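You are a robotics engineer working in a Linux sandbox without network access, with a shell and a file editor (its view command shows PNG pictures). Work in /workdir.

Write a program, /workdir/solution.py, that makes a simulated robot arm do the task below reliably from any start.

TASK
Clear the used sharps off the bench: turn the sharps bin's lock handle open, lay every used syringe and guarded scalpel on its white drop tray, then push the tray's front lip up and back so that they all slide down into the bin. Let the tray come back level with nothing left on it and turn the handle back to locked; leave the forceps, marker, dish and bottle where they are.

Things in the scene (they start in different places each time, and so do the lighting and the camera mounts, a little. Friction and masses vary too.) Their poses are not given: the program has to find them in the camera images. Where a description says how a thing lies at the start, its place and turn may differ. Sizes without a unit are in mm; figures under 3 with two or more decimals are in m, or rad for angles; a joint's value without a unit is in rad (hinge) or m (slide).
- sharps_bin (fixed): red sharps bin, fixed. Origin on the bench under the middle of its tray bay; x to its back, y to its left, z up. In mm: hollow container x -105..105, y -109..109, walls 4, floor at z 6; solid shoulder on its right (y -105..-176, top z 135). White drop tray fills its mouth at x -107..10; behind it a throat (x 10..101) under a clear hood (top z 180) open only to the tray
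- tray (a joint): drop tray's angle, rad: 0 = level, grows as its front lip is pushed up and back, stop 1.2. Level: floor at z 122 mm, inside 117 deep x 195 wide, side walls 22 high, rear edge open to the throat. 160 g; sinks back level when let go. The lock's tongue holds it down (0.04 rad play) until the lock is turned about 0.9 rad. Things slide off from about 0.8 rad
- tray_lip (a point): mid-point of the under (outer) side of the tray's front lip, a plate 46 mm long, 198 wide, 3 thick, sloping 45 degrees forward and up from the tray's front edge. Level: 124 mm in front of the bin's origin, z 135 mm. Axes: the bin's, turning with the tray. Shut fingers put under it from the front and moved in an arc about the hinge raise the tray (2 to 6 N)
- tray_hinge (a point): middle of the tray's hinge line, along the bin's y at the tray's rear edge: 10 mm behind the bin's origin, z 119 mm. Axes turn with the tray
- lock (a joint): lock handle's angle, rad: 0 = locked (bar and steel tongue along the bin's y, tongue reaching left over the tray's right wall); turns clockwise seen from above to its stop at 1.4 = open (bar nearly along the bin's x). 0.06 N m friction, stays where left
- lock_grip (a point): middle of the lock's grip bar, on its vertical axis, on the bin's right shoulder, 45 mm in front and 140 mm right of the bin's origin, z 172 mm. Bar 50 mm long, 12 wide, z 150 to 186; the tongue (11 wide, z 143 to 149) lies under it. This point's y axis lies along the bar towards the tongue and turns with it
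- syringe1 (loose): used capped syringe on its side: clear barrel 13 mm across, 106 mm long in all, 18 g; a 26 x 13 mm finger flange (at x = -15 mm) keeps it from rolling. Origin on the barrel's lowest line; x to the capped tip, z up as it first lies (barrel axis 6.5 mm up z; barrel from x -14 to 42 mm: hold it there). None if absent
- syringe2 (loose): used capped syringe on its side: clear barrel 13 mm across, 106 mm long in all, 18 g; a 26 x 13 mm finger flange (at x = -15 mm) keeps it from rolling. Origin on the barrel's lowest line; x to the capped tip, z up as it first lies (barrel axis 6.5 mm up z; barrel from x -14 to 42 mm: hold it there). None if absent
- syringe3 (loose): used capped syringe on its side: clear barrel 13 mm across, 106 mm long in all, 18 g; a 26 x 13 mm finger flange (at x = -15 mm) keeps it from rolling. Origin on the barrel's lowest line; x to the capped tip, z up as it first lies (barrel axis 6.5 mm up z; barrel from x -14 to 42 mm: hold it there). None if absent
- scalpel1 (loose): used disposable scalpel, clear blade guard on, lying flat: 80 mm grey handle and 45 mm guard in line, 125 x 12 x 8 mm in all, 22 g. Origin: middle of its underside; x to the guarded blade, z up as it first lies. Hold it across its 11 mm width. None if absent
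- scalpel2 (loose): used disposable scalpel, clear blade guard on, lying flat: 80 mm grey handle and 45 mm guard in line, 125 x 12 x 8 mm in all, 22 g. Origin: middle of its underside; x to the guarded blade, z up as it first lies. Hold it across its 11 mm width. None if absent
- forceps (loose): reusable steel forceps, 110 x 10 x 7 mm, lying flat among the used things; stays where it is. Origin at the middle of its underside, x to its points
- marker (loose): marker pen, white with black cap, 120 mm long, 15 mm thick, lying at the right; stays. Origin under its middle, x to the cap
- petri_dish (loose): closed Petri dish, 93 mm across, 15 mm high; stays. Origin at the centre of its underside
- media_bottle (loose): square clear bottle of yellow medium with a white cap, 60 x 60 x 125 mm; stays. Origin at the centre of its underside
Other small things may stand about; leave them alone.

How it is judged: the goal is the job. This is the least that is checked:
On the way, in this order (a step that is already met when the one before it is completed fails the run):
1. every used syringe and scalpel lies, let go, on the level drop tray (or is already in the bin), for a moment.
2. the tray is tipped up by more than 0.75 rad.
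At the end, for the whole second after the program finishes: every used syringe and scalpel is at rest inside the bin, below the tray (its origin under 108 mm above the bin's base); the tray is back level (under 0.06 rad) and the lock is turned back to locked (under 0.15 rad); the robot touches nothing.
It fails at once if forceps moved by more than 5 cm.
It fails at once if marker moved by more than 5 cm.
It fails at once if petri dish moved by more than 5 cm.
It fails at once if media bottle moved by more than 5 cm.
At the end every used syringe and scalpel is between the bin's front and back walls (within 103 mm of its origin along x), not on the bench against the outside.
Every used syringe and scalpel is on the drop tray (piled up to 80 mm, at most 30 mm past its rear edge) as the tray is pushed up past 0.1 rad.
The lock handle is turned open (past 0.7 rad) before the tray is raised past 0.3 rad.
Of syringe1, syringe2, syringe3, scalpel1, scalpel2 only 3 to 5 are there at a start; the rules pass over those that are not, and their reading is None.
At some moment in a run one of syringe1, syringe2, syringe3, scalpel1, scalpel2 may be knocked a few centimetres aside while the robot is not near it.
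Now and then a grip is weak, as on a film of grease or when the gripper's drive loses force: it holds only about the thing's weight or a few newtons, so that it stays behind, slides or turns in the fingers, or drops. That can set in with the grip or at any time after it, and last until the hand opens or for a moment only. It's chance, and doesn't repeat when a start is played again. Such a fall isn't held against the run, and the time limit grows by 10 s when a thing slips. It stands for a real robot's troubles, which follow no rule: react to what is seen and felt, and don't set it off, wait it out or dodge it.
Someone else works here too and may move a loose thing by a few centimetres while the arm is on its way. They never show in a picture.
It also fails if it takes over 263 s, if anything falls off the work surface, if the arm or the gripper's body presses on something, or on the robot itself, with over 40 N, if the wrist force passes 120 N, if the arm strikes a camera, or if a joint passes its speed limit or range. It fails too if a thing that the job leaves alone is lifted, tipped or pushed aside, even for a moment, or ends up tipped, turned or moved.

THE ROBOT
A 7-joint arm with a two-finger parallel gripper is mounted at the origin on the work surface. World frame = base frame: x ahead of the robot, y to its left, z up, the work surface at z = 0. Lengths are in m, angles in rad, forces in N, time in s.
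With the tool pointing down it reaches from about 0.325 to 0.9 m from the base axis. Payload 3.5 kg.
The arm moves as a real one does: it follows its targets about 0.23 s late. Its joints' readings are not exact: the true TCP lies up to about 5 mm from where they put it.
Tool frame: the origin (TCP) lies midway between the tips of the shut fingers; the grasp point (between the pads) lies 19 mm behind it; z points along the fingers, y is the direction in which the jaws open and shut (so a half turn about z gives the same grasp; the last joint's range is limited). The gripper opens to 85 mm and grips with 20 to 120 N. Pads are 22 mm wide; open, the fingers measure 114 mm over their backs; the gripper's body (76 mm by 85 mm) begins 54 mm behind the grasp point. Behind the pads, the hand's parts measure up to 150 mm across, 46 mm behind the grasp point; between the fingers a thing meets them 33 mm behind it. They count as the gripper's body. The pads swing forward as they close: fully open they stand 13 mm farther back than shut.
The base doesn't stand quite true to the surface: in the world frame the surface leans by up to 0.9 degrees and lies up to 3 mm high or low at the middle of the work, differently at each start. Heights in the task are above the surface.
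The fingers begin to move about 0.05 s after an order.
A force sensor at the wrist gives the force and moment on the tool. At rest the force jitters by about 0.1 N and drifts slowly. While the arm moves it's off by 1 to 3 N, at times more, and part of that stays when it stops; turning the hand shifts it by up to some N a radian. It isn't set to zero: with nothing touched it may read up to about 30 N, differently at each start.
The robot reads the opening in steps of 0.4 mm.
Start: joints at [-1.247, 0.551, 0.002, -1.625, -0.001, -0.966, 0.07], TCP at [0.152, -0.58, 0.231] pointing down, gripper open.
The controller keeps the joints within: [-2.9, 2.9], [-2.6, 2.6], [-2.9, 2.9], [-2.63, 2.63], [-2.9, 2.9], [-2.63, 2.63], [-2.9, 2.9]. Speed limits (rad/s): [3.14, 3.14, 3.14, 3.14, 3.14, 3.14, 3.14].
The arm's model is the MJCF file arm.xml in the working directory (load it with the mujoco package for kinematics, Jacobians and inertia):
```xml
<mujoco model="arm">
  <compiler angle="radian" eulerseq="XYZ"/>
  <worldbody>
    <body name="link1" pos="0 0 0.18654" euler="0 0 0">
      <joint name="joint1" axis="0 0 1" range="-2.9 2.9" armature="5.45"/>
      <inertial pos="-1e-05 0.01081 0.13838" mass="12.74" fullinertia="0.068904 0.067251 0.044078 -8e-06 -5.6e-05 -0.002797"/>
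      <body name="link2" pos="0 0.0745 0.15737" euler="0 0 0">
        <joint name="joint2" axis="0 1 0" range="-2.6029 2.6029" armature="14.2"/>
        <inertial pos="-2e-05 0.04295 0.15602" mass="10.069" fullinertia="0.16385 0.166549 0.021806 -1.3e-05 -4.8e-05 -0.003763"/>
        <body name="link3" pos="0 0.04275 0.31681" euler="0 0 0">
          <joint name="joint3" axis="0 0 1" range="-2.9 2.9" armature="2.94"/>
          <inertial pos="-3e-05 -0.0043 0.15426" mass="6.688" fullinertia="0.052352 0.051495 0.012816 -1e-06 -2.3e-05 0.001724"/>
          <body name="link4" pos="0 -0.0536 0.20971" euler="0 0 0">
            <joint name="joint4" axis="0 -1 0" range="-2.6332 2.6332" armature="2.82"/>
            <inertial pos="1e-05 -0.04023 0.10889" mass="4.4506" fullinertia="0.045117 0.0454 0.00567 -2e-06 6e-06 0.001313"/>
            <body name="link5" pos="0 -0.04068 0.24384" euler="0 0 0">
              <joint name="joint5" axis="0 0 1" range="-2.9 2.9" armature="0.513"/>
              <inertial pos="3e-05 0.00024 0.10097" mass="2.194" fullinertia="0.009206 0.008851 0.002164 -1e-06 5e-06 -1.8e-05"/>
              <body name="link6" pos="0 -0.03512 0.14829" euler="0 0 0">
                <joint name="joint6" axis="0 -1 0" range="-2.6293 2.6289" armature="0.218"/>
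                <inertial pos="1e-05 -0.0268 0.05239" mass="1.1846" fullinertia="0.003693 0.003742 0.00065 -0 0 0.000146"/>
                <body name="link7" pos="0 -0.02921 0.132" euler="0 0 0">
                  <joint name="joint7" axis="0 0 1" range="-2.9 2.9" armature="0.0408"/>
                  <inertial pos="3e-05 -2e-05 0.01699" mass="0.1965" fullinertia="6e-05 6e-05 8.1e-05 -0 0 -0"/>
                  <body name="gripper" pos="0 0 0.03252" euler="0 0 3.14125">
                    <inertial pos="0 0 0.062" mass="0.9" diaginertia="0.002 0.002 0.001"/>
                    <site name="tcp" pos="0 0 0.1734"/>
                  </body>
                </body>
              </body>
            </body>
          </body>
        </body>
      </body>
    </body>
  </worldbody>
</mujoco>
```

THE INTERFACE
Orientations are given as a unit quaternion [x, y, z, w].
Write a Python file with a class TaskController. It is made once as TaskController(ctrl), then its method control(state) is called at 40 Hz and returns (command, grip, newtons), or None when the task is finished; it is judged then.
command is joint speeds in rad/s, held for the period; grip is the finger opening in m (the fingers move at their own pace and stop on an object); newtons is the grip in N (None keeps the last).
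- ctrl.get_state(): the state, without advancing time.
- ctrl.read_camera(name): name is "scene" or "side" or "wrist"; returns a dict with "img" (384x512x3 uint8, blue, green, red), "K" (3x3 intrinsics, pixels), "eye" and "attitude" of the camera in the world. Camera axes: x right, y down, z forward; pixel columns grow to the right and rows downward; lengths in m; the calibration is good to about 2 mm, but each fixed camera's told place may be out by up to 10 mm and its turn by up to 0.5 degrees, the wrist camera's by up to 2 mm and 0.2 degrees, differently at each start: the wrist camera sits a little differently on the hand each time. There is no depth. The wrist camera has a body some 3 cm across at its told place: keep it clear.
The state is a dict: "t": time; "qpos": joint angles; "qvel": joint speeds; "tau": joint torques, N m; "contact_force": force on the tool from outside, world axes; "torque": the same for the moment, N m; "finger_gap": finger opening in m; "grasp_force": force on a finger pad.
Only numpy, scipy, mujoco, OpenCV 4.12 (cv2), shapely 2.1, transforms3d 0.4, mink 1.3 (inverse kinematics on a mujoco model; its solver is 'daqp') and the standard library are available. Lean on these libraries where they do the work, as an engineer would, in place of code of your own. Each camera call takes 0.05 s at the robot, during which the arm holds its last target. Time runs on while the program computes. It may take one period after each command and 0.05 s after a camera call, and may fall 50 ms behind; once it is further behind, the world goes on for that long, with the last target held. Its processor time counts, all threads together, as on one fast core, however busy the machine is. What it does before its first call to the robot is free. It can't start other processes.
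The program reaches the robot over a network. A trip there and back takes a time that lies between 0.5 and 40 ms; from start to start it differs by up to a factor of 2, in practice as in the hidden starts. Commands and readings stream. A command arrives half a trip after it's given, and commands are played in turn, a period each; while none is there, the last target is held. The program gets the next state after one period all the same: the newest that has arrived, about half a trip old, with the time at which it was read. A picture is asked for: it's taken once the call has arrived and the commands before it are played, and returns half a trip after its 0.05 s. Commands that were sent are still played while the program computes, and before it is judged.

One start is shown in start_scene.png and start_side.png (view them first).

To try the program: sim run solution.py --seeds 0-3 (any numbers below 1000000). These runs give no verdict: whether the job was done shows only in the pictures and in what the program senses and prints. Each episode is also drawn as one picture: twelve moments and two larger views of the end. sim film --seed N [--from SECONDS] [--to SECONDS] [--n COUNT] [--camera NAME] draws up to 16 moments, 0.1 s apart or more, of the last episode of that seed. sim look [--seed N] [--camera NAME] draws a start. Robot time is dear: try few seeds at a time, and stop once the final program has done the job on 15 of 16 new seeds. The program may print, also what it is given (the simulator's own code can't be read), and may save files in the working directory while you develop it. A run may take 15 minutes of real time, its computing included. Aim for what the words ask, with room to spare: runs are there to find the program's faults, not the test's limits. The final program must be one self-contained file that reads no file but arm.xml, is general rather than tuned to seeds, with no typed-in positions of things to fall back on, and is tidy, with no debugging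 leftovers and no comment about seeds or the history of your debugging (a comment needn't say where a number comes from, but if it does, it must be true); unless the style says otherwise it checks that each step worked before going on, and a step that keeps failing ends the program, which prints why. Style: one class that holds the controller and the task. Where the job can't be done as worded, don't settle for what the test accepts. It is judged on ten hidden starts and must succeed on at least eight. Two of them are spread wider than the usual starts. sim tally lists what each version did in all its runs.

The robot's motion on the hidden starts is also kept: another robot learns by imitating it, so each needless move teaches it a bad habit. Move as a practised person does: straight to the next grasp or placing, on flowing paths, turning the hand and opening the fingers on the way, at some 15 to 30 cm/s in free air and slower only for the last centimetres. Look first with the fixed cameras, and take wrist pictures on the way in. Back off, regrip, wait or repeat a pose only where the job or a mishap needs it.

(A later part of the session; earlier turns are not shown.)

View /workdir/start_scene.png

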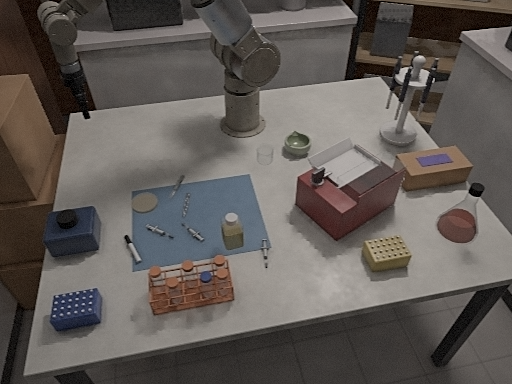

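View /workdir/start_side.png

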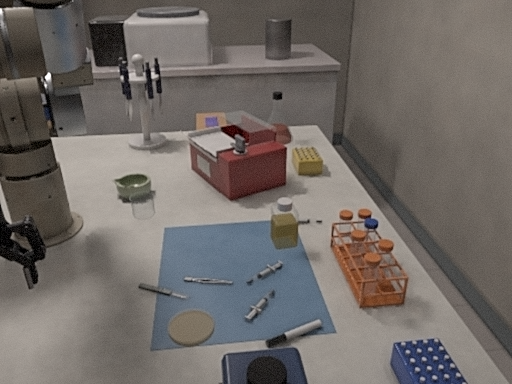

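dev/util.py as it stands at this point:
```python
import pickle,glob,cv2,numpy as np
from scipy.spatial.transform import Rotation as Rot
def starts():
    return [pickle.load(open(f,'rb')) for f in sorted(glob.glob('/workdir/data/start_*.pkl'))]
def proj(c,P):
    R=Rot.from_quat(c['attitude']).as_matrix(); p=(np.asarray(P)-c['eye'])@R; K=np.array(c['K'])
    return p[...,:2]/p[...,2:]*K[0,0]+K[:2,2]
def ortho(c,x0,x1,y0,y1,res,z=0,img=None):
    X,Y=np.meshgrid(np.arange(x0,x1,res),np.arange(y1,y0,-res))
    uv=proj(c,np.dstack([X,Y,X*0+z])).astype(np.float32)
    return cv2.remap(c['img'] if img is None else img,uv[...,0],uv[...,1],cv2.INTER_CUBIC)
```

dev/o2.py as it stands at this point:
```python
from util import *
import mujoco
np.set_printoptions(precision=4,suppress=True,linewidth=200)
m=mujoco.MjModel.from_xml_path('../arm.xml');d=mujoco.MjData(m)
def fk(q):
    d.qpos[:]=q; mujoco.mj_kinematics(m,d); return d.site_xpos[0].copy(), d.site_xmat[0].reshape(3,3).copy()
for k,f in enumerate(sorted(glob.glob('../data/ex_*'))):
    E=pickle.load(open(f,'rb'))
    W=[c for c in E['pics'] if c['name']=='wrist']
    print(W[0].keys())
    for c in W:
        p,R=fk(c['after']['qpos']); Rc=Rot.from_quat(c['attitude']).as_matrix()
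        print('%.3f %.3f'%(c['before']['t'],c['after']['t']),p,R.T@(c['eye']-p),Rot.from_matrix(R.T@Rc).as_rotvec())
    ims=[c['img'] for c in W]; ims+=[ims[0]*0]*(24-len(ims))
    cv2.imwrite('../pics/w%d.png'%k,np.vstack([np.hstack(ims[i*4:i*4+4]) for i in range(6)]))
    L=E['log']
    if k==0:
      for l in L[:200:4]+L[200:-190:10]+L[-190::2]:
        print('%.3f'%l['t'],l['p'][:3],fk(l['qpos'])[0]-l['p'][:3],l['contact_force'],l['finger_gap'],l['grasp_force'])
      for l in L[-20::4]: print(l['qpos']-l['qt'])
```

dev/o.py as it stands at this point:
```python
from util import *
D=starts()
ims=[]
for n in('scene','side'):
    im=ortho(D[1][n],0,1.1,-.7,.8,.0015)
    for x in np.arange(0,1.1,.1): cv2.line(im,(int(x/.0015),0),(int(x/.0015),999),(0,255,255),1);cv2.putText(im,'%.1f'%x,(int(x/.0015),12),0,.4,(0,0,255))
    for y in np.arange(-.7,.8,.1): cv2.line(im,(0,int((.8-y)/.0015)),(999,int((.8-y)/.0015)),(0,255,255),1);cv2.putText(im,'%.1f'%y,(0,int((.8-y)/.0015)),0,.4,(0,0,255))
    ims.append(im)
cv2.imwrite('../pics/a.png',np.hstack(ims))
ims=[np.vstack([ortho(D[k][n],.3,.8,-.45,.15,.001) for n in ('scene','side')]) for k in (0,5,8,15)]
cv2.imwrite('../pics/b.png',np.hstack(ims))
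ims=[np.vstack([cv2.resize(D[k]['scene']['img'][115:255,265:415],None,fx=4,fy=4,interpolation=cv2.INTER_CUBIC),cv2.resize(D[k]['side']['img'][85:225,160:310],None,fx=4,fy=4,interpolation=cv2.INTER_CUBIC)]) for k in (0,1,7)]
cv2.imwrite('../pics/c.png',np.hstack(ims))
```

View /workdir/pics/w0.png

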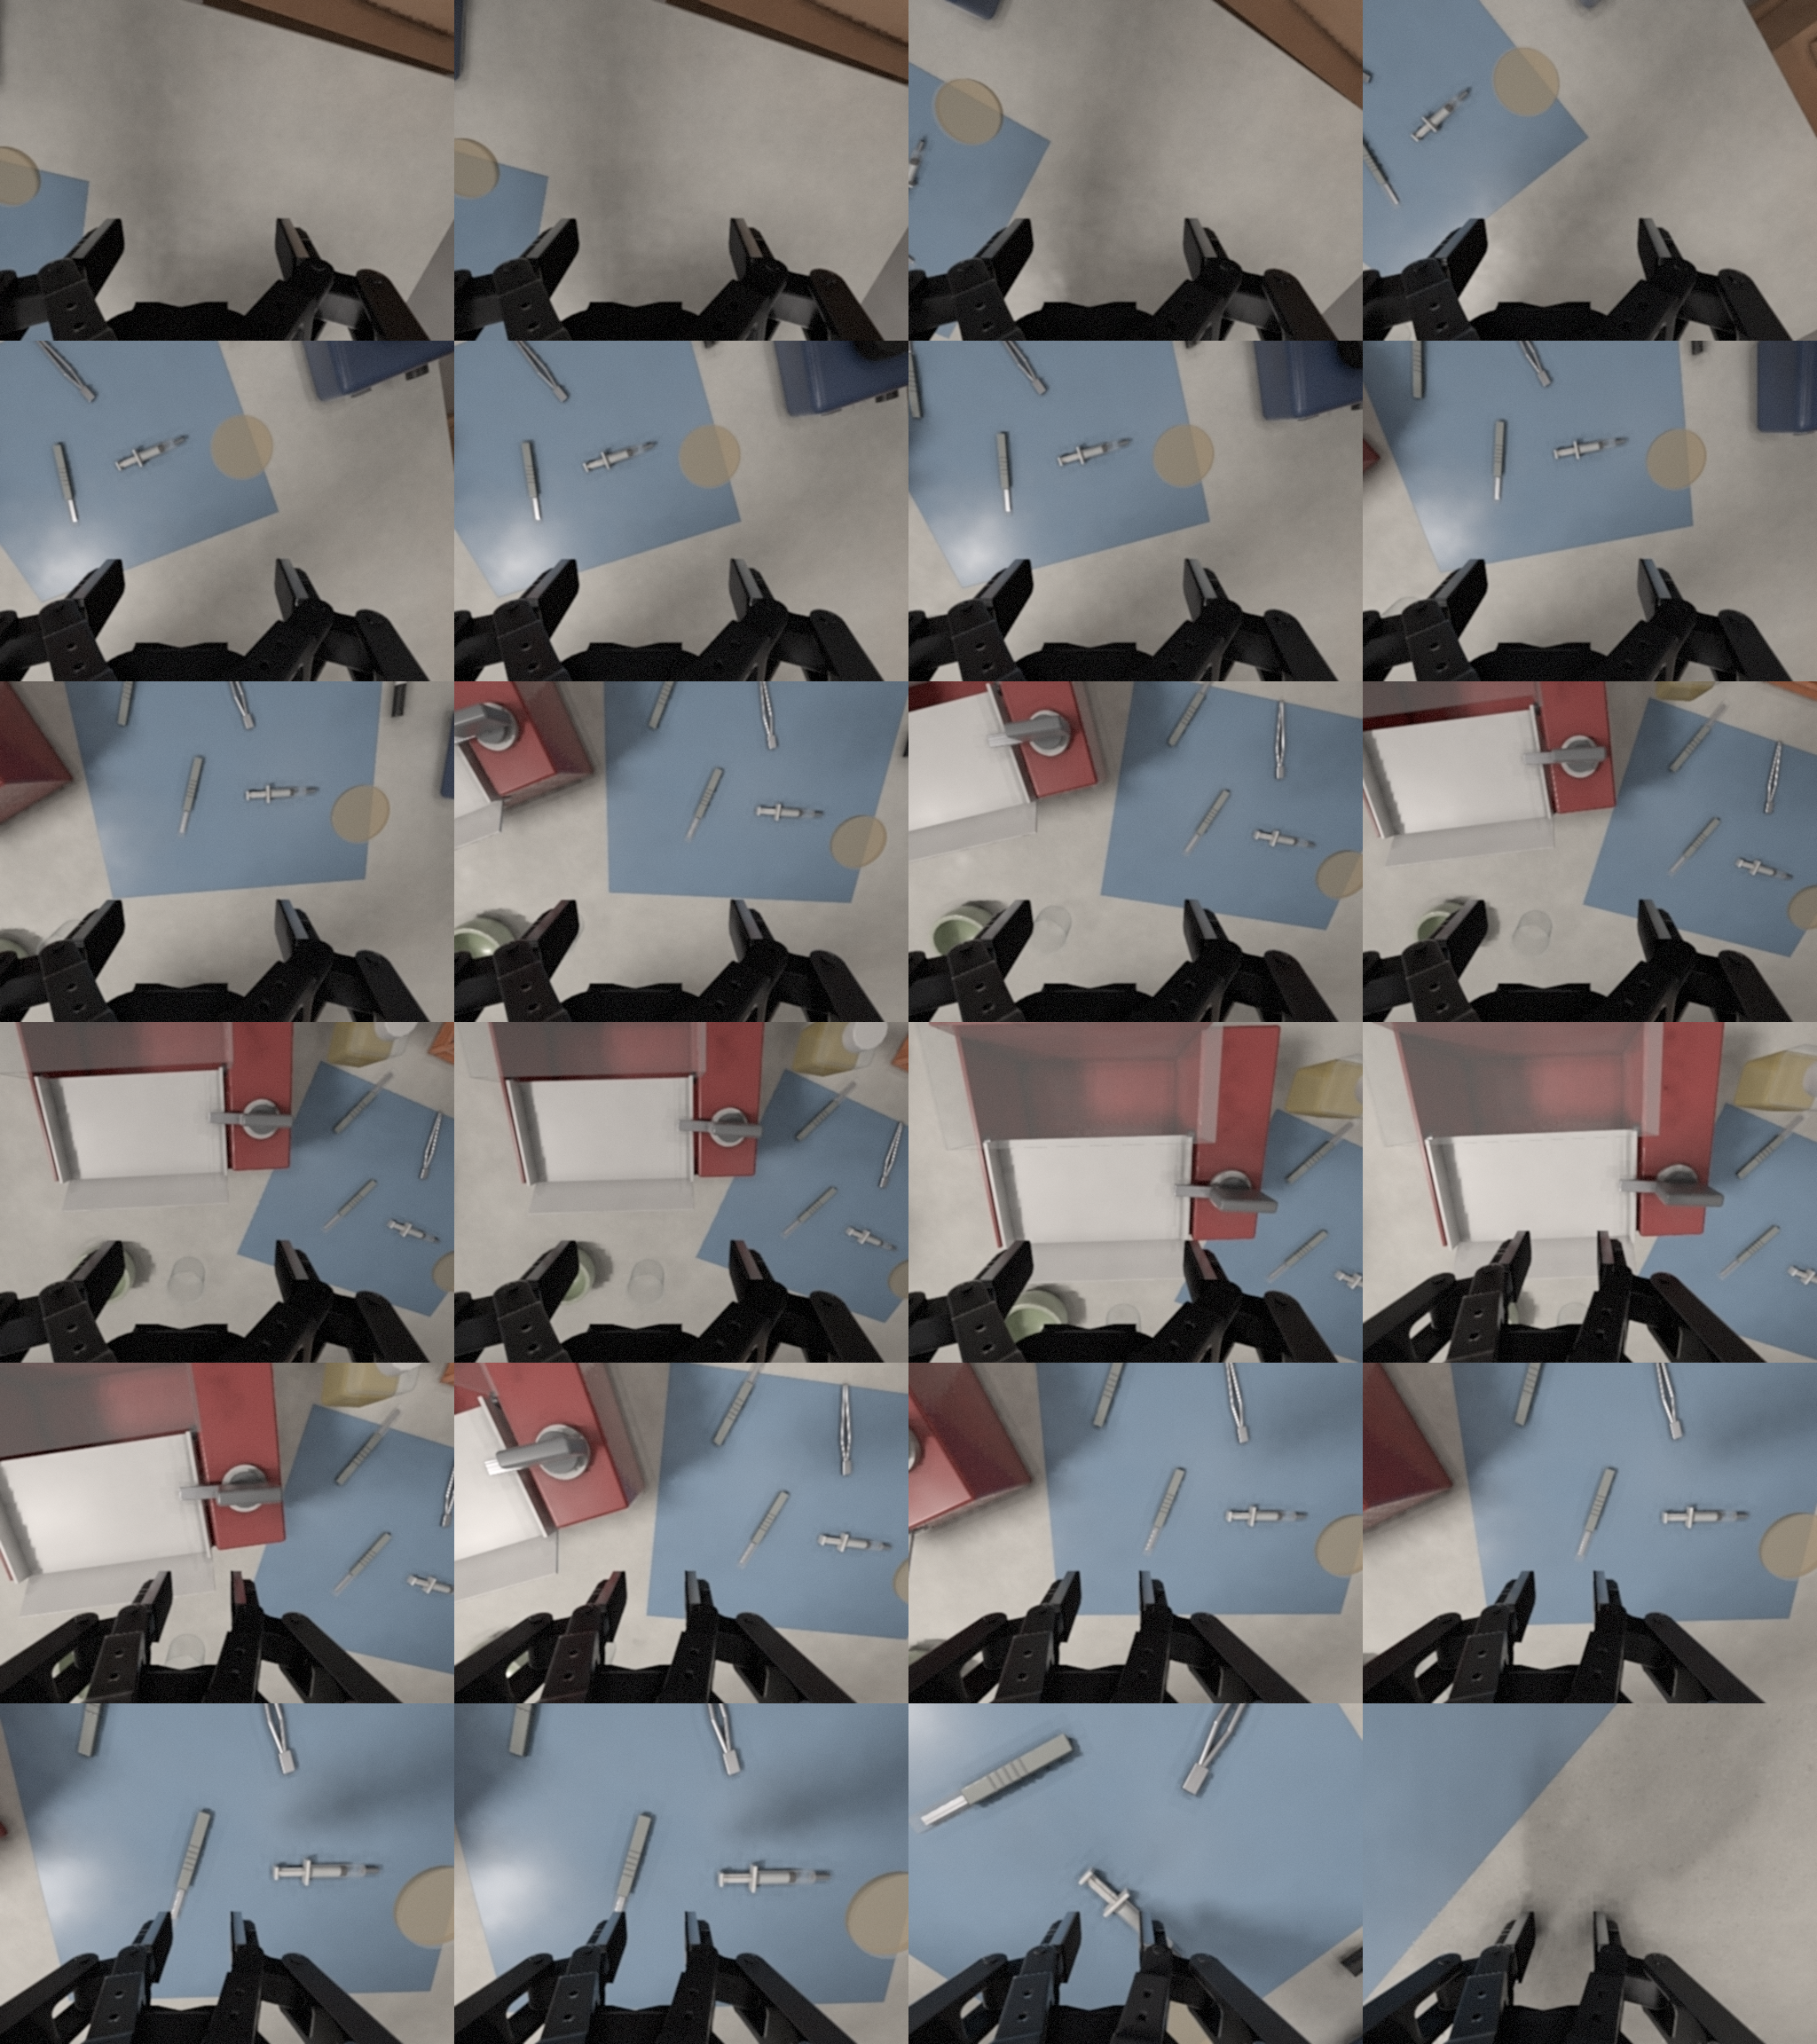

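```bash
cd /workdir/dev; cat > binfit.py <<'E'
from util import *
import time
np.set_printoptions(precision=4,suppress=True,linewidth=200)
SH=np.array([[-.105,-.176,0],[.105,-.109,.135]])
BODY=np.array([[-.105,-.176,0],[.105,.109,.115]])
def place(pose,P):
    c,s=np.cos(pose[3]),np.sin(pose[3]); return P@np.array([[c,s,0],[-s,c,0],[0,0,1]])+pose[:3]
def redness(img):
    b,g,r=cv2.split(cv2.GaussianBlur(img,(0,0),.8).astype(np.float32))
    return (r-g-1.5*np.maximum(g-b,0))/(r+g+b+30)
def samp(im,uv):
    uv=uv.astype(np.float32); return cv2.remap(im,uv.reshape(-1,uv.shape[-2],2),None,cv2.INTER_LINEAR).reshape(uv.shape[:-1])
def grid(x,y,z): return np.stack(np.meshgrid(x,y,z),-1).reshape(-1,3)
def coarse(cams):
    masks=[(redness(c['img'])>.08).astype(np.float32) for c in cams]
    G=grid(np.arange(.2,.95,.015),np.arange(-.6,.7,.015),[.06]).reshape(87,50,3)
    both=np.prod([samp(m,proj(c,G)) for m,c in zip(masks,cams)],0)
    both=cv2.GaussianBlur(both,(0,0),5); c0=G.reshape(-1,3)[both.argmax()]*[1,1,0]
    L=np.linspace
    red=np.r_[grid(L(-.095,.095,5),[-.168,-.12],[.135]),grid([-.095,.095],L(-.165,.1,5),[.01]),grid(L(-.095,.095,5),[-.165],[.01,.07])]
    white=grid(L(-.095,-.02,3),L(-.07,.08,5),[.122])
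    P=np.r_[red,white]; w=np.r_[np.full(len(red),1/len(red)),np.full(len(white),-.5/len(white))]
    off=grid(L(-.06,.06,9),L(-.06,.06,9),[0])+c0
    best=(-9,)
    masks=[cv2.GaussianBlur(m,(0,0),2) for m in masks]
    for a in np.arange(-1.5,1.5,.08)+np.arctan2(c0[1],c0[0]):
        Q=off[:,None]+place(np.r_[0,0,0,a],P)
        s=sum(samp(m,proj(c,Q))@w for m,c in zip(masks,cams))
        if s.max()>best[0]: best=(s.max(),np.r_[off[s.argmax()],a])
    return best
def outline(eye):
    pts=[];dirs=[];outs=[]
    for box in (SH,BODY):
        for ax in range(3):
            i,j=(ax+1)%3,(ax+2)%3
            for a in (0,1):
                for b in (0,1):
                    fi=(eye[i]-box[a,i])*(2*a-1)>0; fj=(eye[j]-box[b,j])*(2*b-1)>0
                    if fi==fj: continue
                    top=(i==2 and a) or (j==2 and b)
                    if box is BODY and top: continue
                    t=np.arange(box[0,ax]+.008,box[1,ax]-.006,.008)
                    p=np.zeros((len(t),3));p[:,ax]=t;p[:,i]=box[a,i];p[:,j]=box[b,j]
                    o=np.zeros(3);o[i]=2*a-1;o[j]=2*b-1
                    pts.append(p);dirs.append(np.tile(np.eye(3)[ax],(len(t),1)));outs.append(np.tile(o,(len(t),1)))
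    return np.vstack(pts),np.vstack(dirs),np.vstack(outs)
def edges(c,pose,reach):
    eye=place(np.r_[0,0,0,-pose[3]],c['eye']-pose[:3])
    P,D,O=outline(eye)
    uv=proj(c,place(pose,P)); t=proj(c,place(pose,P+1e-3*D))-uv; o=proj(c,place(pose,P+1e-3*O))-uv
    n=t[:,::-1]*[1,-1]; n/=np.linalg.norm(n,axis=1)[:,None]; n*=np.sign((n*o).sum(1))[:,None]
    s=np.arange(-reach-3,reach+3.1,.5)
    line=uv[:,None]+s[:,None]*n[:,None]
    if 'rg' not in c:
        c['red']=redness(c['img']); f=c['img'].astype(np.float32); c['rg']=cv2.GaussianBlur(f[...,2]-f[...,1],(0,0),.8)
    red=samp(c['red'],line); rg=samp(c['rg'],line); lum=samp(c['img'][...,1].astype(np.float32),line)
    g=(rg[:,4:-8]-rg[:,8:-4])*((red[:,:-12]>.08)&(red[:,12:]<.06)&(lum[:,12:]>45))
    k=g.argmax(1); ok=g.max(1)>4
    return P[ok],(uv+s[6:-6][k,None]*n)[ok],n[ok]
from scipy.optimize import least_squares
def refine(cams,pose,reaches,sig):
    p0=pose.copy()
    for r in reaches:
        E=[edges(c,pose,r) for c in cams]
        def res(p): return np.concatenate([((proj(c,place(p,P))-uv)*n).sum(1) for c,(P,uv,n) in zip(cams,E)]+[(p-p0)/sig])
        o=least_squares(res,pose,loss='soft_l1',f_scale=.7,x_scale=[.001,.001,.001,.01],max_nfev=8); pose=o.x
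    return pose,len(o.fun),np.median(abs(o.fun)),E
if __name__=='__main__':
  for d in starts():
    cams=[d['scene'],d['side']]; t=time.time()
    s,p=coarse(cams); t1=time.time()
    out=[refine([c],p,(12,5,3),np.array([.1,.1,1e-4,1])) for c in cams]
    m=(out[0][0]+out[1][0])/2
    print('%.2f'%s,p,*[(o[0],o[1],round(o[2],2)) for o in out],'r %.3f rel %.2f'%(np.hypot(*m[:2]),m[3]-np.arctan2(m[1],m[0])),'%.2f %.2f'%(t1-t,time.time()-t1))
  for f in sorted(glob.glob('../data/ex_*')):
    E=pickle.load(open(f,'rb'))['pics']; s,p=coarse(E[:2]); p=np.mean([refine([c],p,(12,5,3),np.array([.1,.1,1e-4,1]))[0] for c in E[:2]],0); print(p)
    W=E[10:20]
    for c in W: print(refine([c],p,(20,8,3),np.array([.1,.1,.01,1]))[:3])
    o=refine(W,p,(20,8,3),np.array([.1,.1,.01,1])); print('all',o[:3])
    ims=[]
    for c,e in list(zip(W,o[3]))[1:7]:
        im=cv2.resize(c['img'],None,fx=1.3,fy=1.3)
        for u in e[1]: cv2.circle(im,tuple(((u+.5)*1.3).astype(int)),1,(0,255,0))
        for u in proj(c,place(o[0],np.r_[grid([-.051,-.039],[-.165,-.115],[.186]),grid([-.107,.01],[-.0975,.0975],[.122]),grid([-.140],[-.099,.099],[.151])])): cv2.circle(im,tuple(((u+.5)*1.3).astype(int)),2,(255,0,0))
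        ims.append(im)
    cv2.imwrite('../pics/a.png',np.vstack([np.hstack(ims[:3]),np.hstack(ims[3:])]))
E
python binfit.py
```

View /workdir/pics/a.png

```text
1.06 [0.53   0.27   0.     0.8643] (array([ 0.4784,  0.3109, -0.0001,  0.8965]), 127, np.float64(1.05)) (array([ 0.4902,  0.3096, -0.    ,  0.7864]), 129, np.float64(0.33)) r 0.575 rel 0.27 0.02 0.03
1.13 [0.53   0.15   0.     0.5714] (array([0.5335, 0.195 , 0.    , 0.4008]), 120, np.float64(0.23)) (array([ 0.5519,  0.1967, -0.    ,  0.4031]), 150, np.float64(0.32)) r 0.577 rel 0.06 0.01 0.02
1.37 [0.47   0.285  0.     0.5815] (array([ 0.4682,  0.3155, -0.    ,  0.4468]), 157, np.float64(0.06)) (array([0.4808, 0.3247, 0.0001, 0.4451]), 149, np.float64(0.35)) r 0.572 rel -0.15 0.01 0.02
1.15 [0.545  0.255  0.     0.5718] (array([ 0.5264,  0.2981, -0.    ,  0.6536]), 138, np.float64(0.43)) (array([ 0.5269,  0.2878, -0.    ,  0.6465]), 147, np.float64(0.41)) r 0.603 rel 0.14 0.01 0.02
0.97 [0.515  0.24   0.     1.0434] (array([0.5307, 0.2948, 0.    , 0.5107]), 111, np.float64(0.29)) (array([ 0.5333,  0.3214, -0.    ,  0.514 ]), 151, np.float64(0.19)) r 0.615 rel -0.01 0.01 0.02
1.38 [0.47   0.255  0.     0.4526] (array([ 0.4509,  0.2756, -0.    ,  0.4348]), 147, np.float64(0.11)) (array([ 0.4654,  0.2828, -0.    ,  0.4444]), 151, np.float64(0.42)) r 0.537 rel -0.11 0.01 0.02
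0.87 [0.575  0.195  0.     1.0295] (array([ 0.5778,  0.2483, -0.    ,  0.5429]), 113, np.float64(0.33)) (array([ 0.5746,  0.243 , -0.    ,  0.7518]), 114, np.float64(0.67)) r 0.626 rel 0.24 0.01 0.02
1.38 [0.53   0.18   0.     0.5407] (array([ 0.5238,  0.2013, -0.    ,  0.4958]), 157, np.float64(0.05)) (array([ 0.5313,  0.2087, -0.    ,  0.497 ]), 153, np.float64(0.05)) r 0.566 rel 0.13 0.01 0.02
1.00 [0.605  0.15   0.     0.7145] (array([ 0.5627,  0.1654, -0.    ,  0.8378]), 101, np.float64(1.29)) (array([ 0.5767,  0.1891, -0.    ,  0.7107]), 154, np.float64(0.41)) r 0.597 rel 0.47 0.01 0.02
1.06 [0.53   0.225  0.     0.6927] (array([ 0.4862,  0.2401, -0.    ,  1.0035]), 128, np.float64(1.78)) (array([ 0.518 ,  0.2655, -0.    ,  0.7105]), 150, np.float64(0.46)) r 0.562 rel 0.39 0.01 0.02
0.87 [ 0.545   0.27    0.     -0.0381] (array([ 0.4902,  0.2864, -0.    ,  0.4584]), 100, np.float64(0.27)) (array([ 0.4906,  0.3108, -0.    ,  0.4498]), 132, np.float64(0.28)) r 0.574 rel -0.09 0.01 0.02
1.07 [0.575  0.18   0.     0.5268] (array([ 0.5639,  0.2127, -0.    ,  0.4139]), 143, np.float64(0.46)) (array([ 0.5711,  0.2335, -0.    ,  0.4222]), 133, np.float64(0.28)) r 0.610 rel 0.04 0.01 0.02
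1.12 [0.53   0.15   0.     0.5714] (array([ 0.5268,  0.1818, -0.    ,  0.4755]), 157, np.float64(0.42)) (array([0.5015, 0.1949, 0.    , 0.4897]), 153, np.float64(0.33)) r 0.548 rel 0.13 0.01 0.02
1.14 [0.485  0.285  0.     1.2115] (array([ 0.4507,  0.2505, -0.    ,  1.1838]), 70, np.float64(1.36)) (array([ 0.4909,  0.3374, -0.    ,  1.171 ]), 114, np.float64(1.62)) r 0.555 rel 0.62 0.01 0.02
1.04 [0.605  0.165  0.     0.6566] (array([ 0.5556,  0.1877, -0.    ,  0.8946]), 151, np.float64(1.98)) (array([ 0.5757,  0.1934, -0.    ,  0.7598]), 165, np.float64(0.38)) r 0.597 rel 0.50 0.01 0.02
0.89 [0.65   0.075  0.     0.3616] (array([ 0.6463,  0.1293, -0.    ,  0.4099]), 148, np.float64(0.14)) (array([ 0.6425,  0.1322, -0.    ,  0.4076]), 130, np.float64(0.57)) r 0.658 rel 0.21 0.01 0.02
[0.5427 0.1958 0.     0.4019]
(array([ 0.5483,  0.1924, -0.    ,  0.4102]), 49, np.float64(0.09096289429212756))
(array([ 0.5625,  0.1974, -0.0018,  0.4079]), 40, np.float64(0.46119645092389494))
(array([ 0.5357,  0.2079, -0.056 ,  0.4084]), 92, np.float64(0.28092535848620137))
(array([0.5499, 0.1864, 0.0187, 0.4138]), 30, np.float64(0.1329940619772792))
(array([0.551 , 0.1903, 0.0223, 0.4137]), 57, np.float64(0.26313120435486753))
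(array([0.5492, 0.1841, 0.0019, 0.4092]), 59, np.float64(0.34017513974251656))
(array([ 0.5482,  0.1796, -0.0037,  0.4154]), 46, np.float64(0.2679026064932625))
(array([ 0.5435,  0.1695, -0.0201,  0.4122]), 45, np.float64(0.3933647353554989))
(array([0.5559, 0.1916, 0.0258, 0.4135]), 36, np.float64(0.12217078968146852))
(array([ 0.5123,  0.2141, -0.0482,  0.4302]), 70, np.float64(0.6376676048645674))
all (array([0.5492, 0.1864, 0.0085, 0.4126]), 351, np.float64(1.216501523234221))
[ 0.4843  0.3102 -0.      0.8414]
(array([ 0.4843,  0.3102, -0.    ,  0.8414]), 4, np.float64(0.0))
(array([0.476 , 0.3216, 0.0075, 0.7849]), 43, np.float64(0.14351054460298474))
(array([ 0.4755,  0.3254, -0.0016,  0.7919]), 45, np.float64(0.17741197436316986))
(array([ 0.4904,  0.3541, -0.0271,  0.7591]), 31, np.float64(0.5386299686081255))
(array([ 0.4659,  0.349 , -0.0666,  0.7688]), 88, np.float64(0.24127589615291667))
(array([ 0.4674,  0.3349, -0.0004,  0.7777]), 80, np.float64(0.1730419656450614))
(array([ 0.4617,  0.3263, -0.0372,  0.7854]), 103, np.float64(0.4858683563259871))
(array([ 0.4567,  0.3301, -0.0493,  0.7777]), 98, np.float64(0.5613747373286848))
(array([ 0.4828,  0.3249, -0.0003,  0.7512]), 21, np.float64(0.4201297088551199))
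(array([0.4779, 0.3252, 0.    , 0.7764]), 41, np.float64(0.10522397455843985))
all (array([ 0.4682,  0.3339, -0.0287,  0.7888]), 437, np.float64(1.7328339273594022))
```

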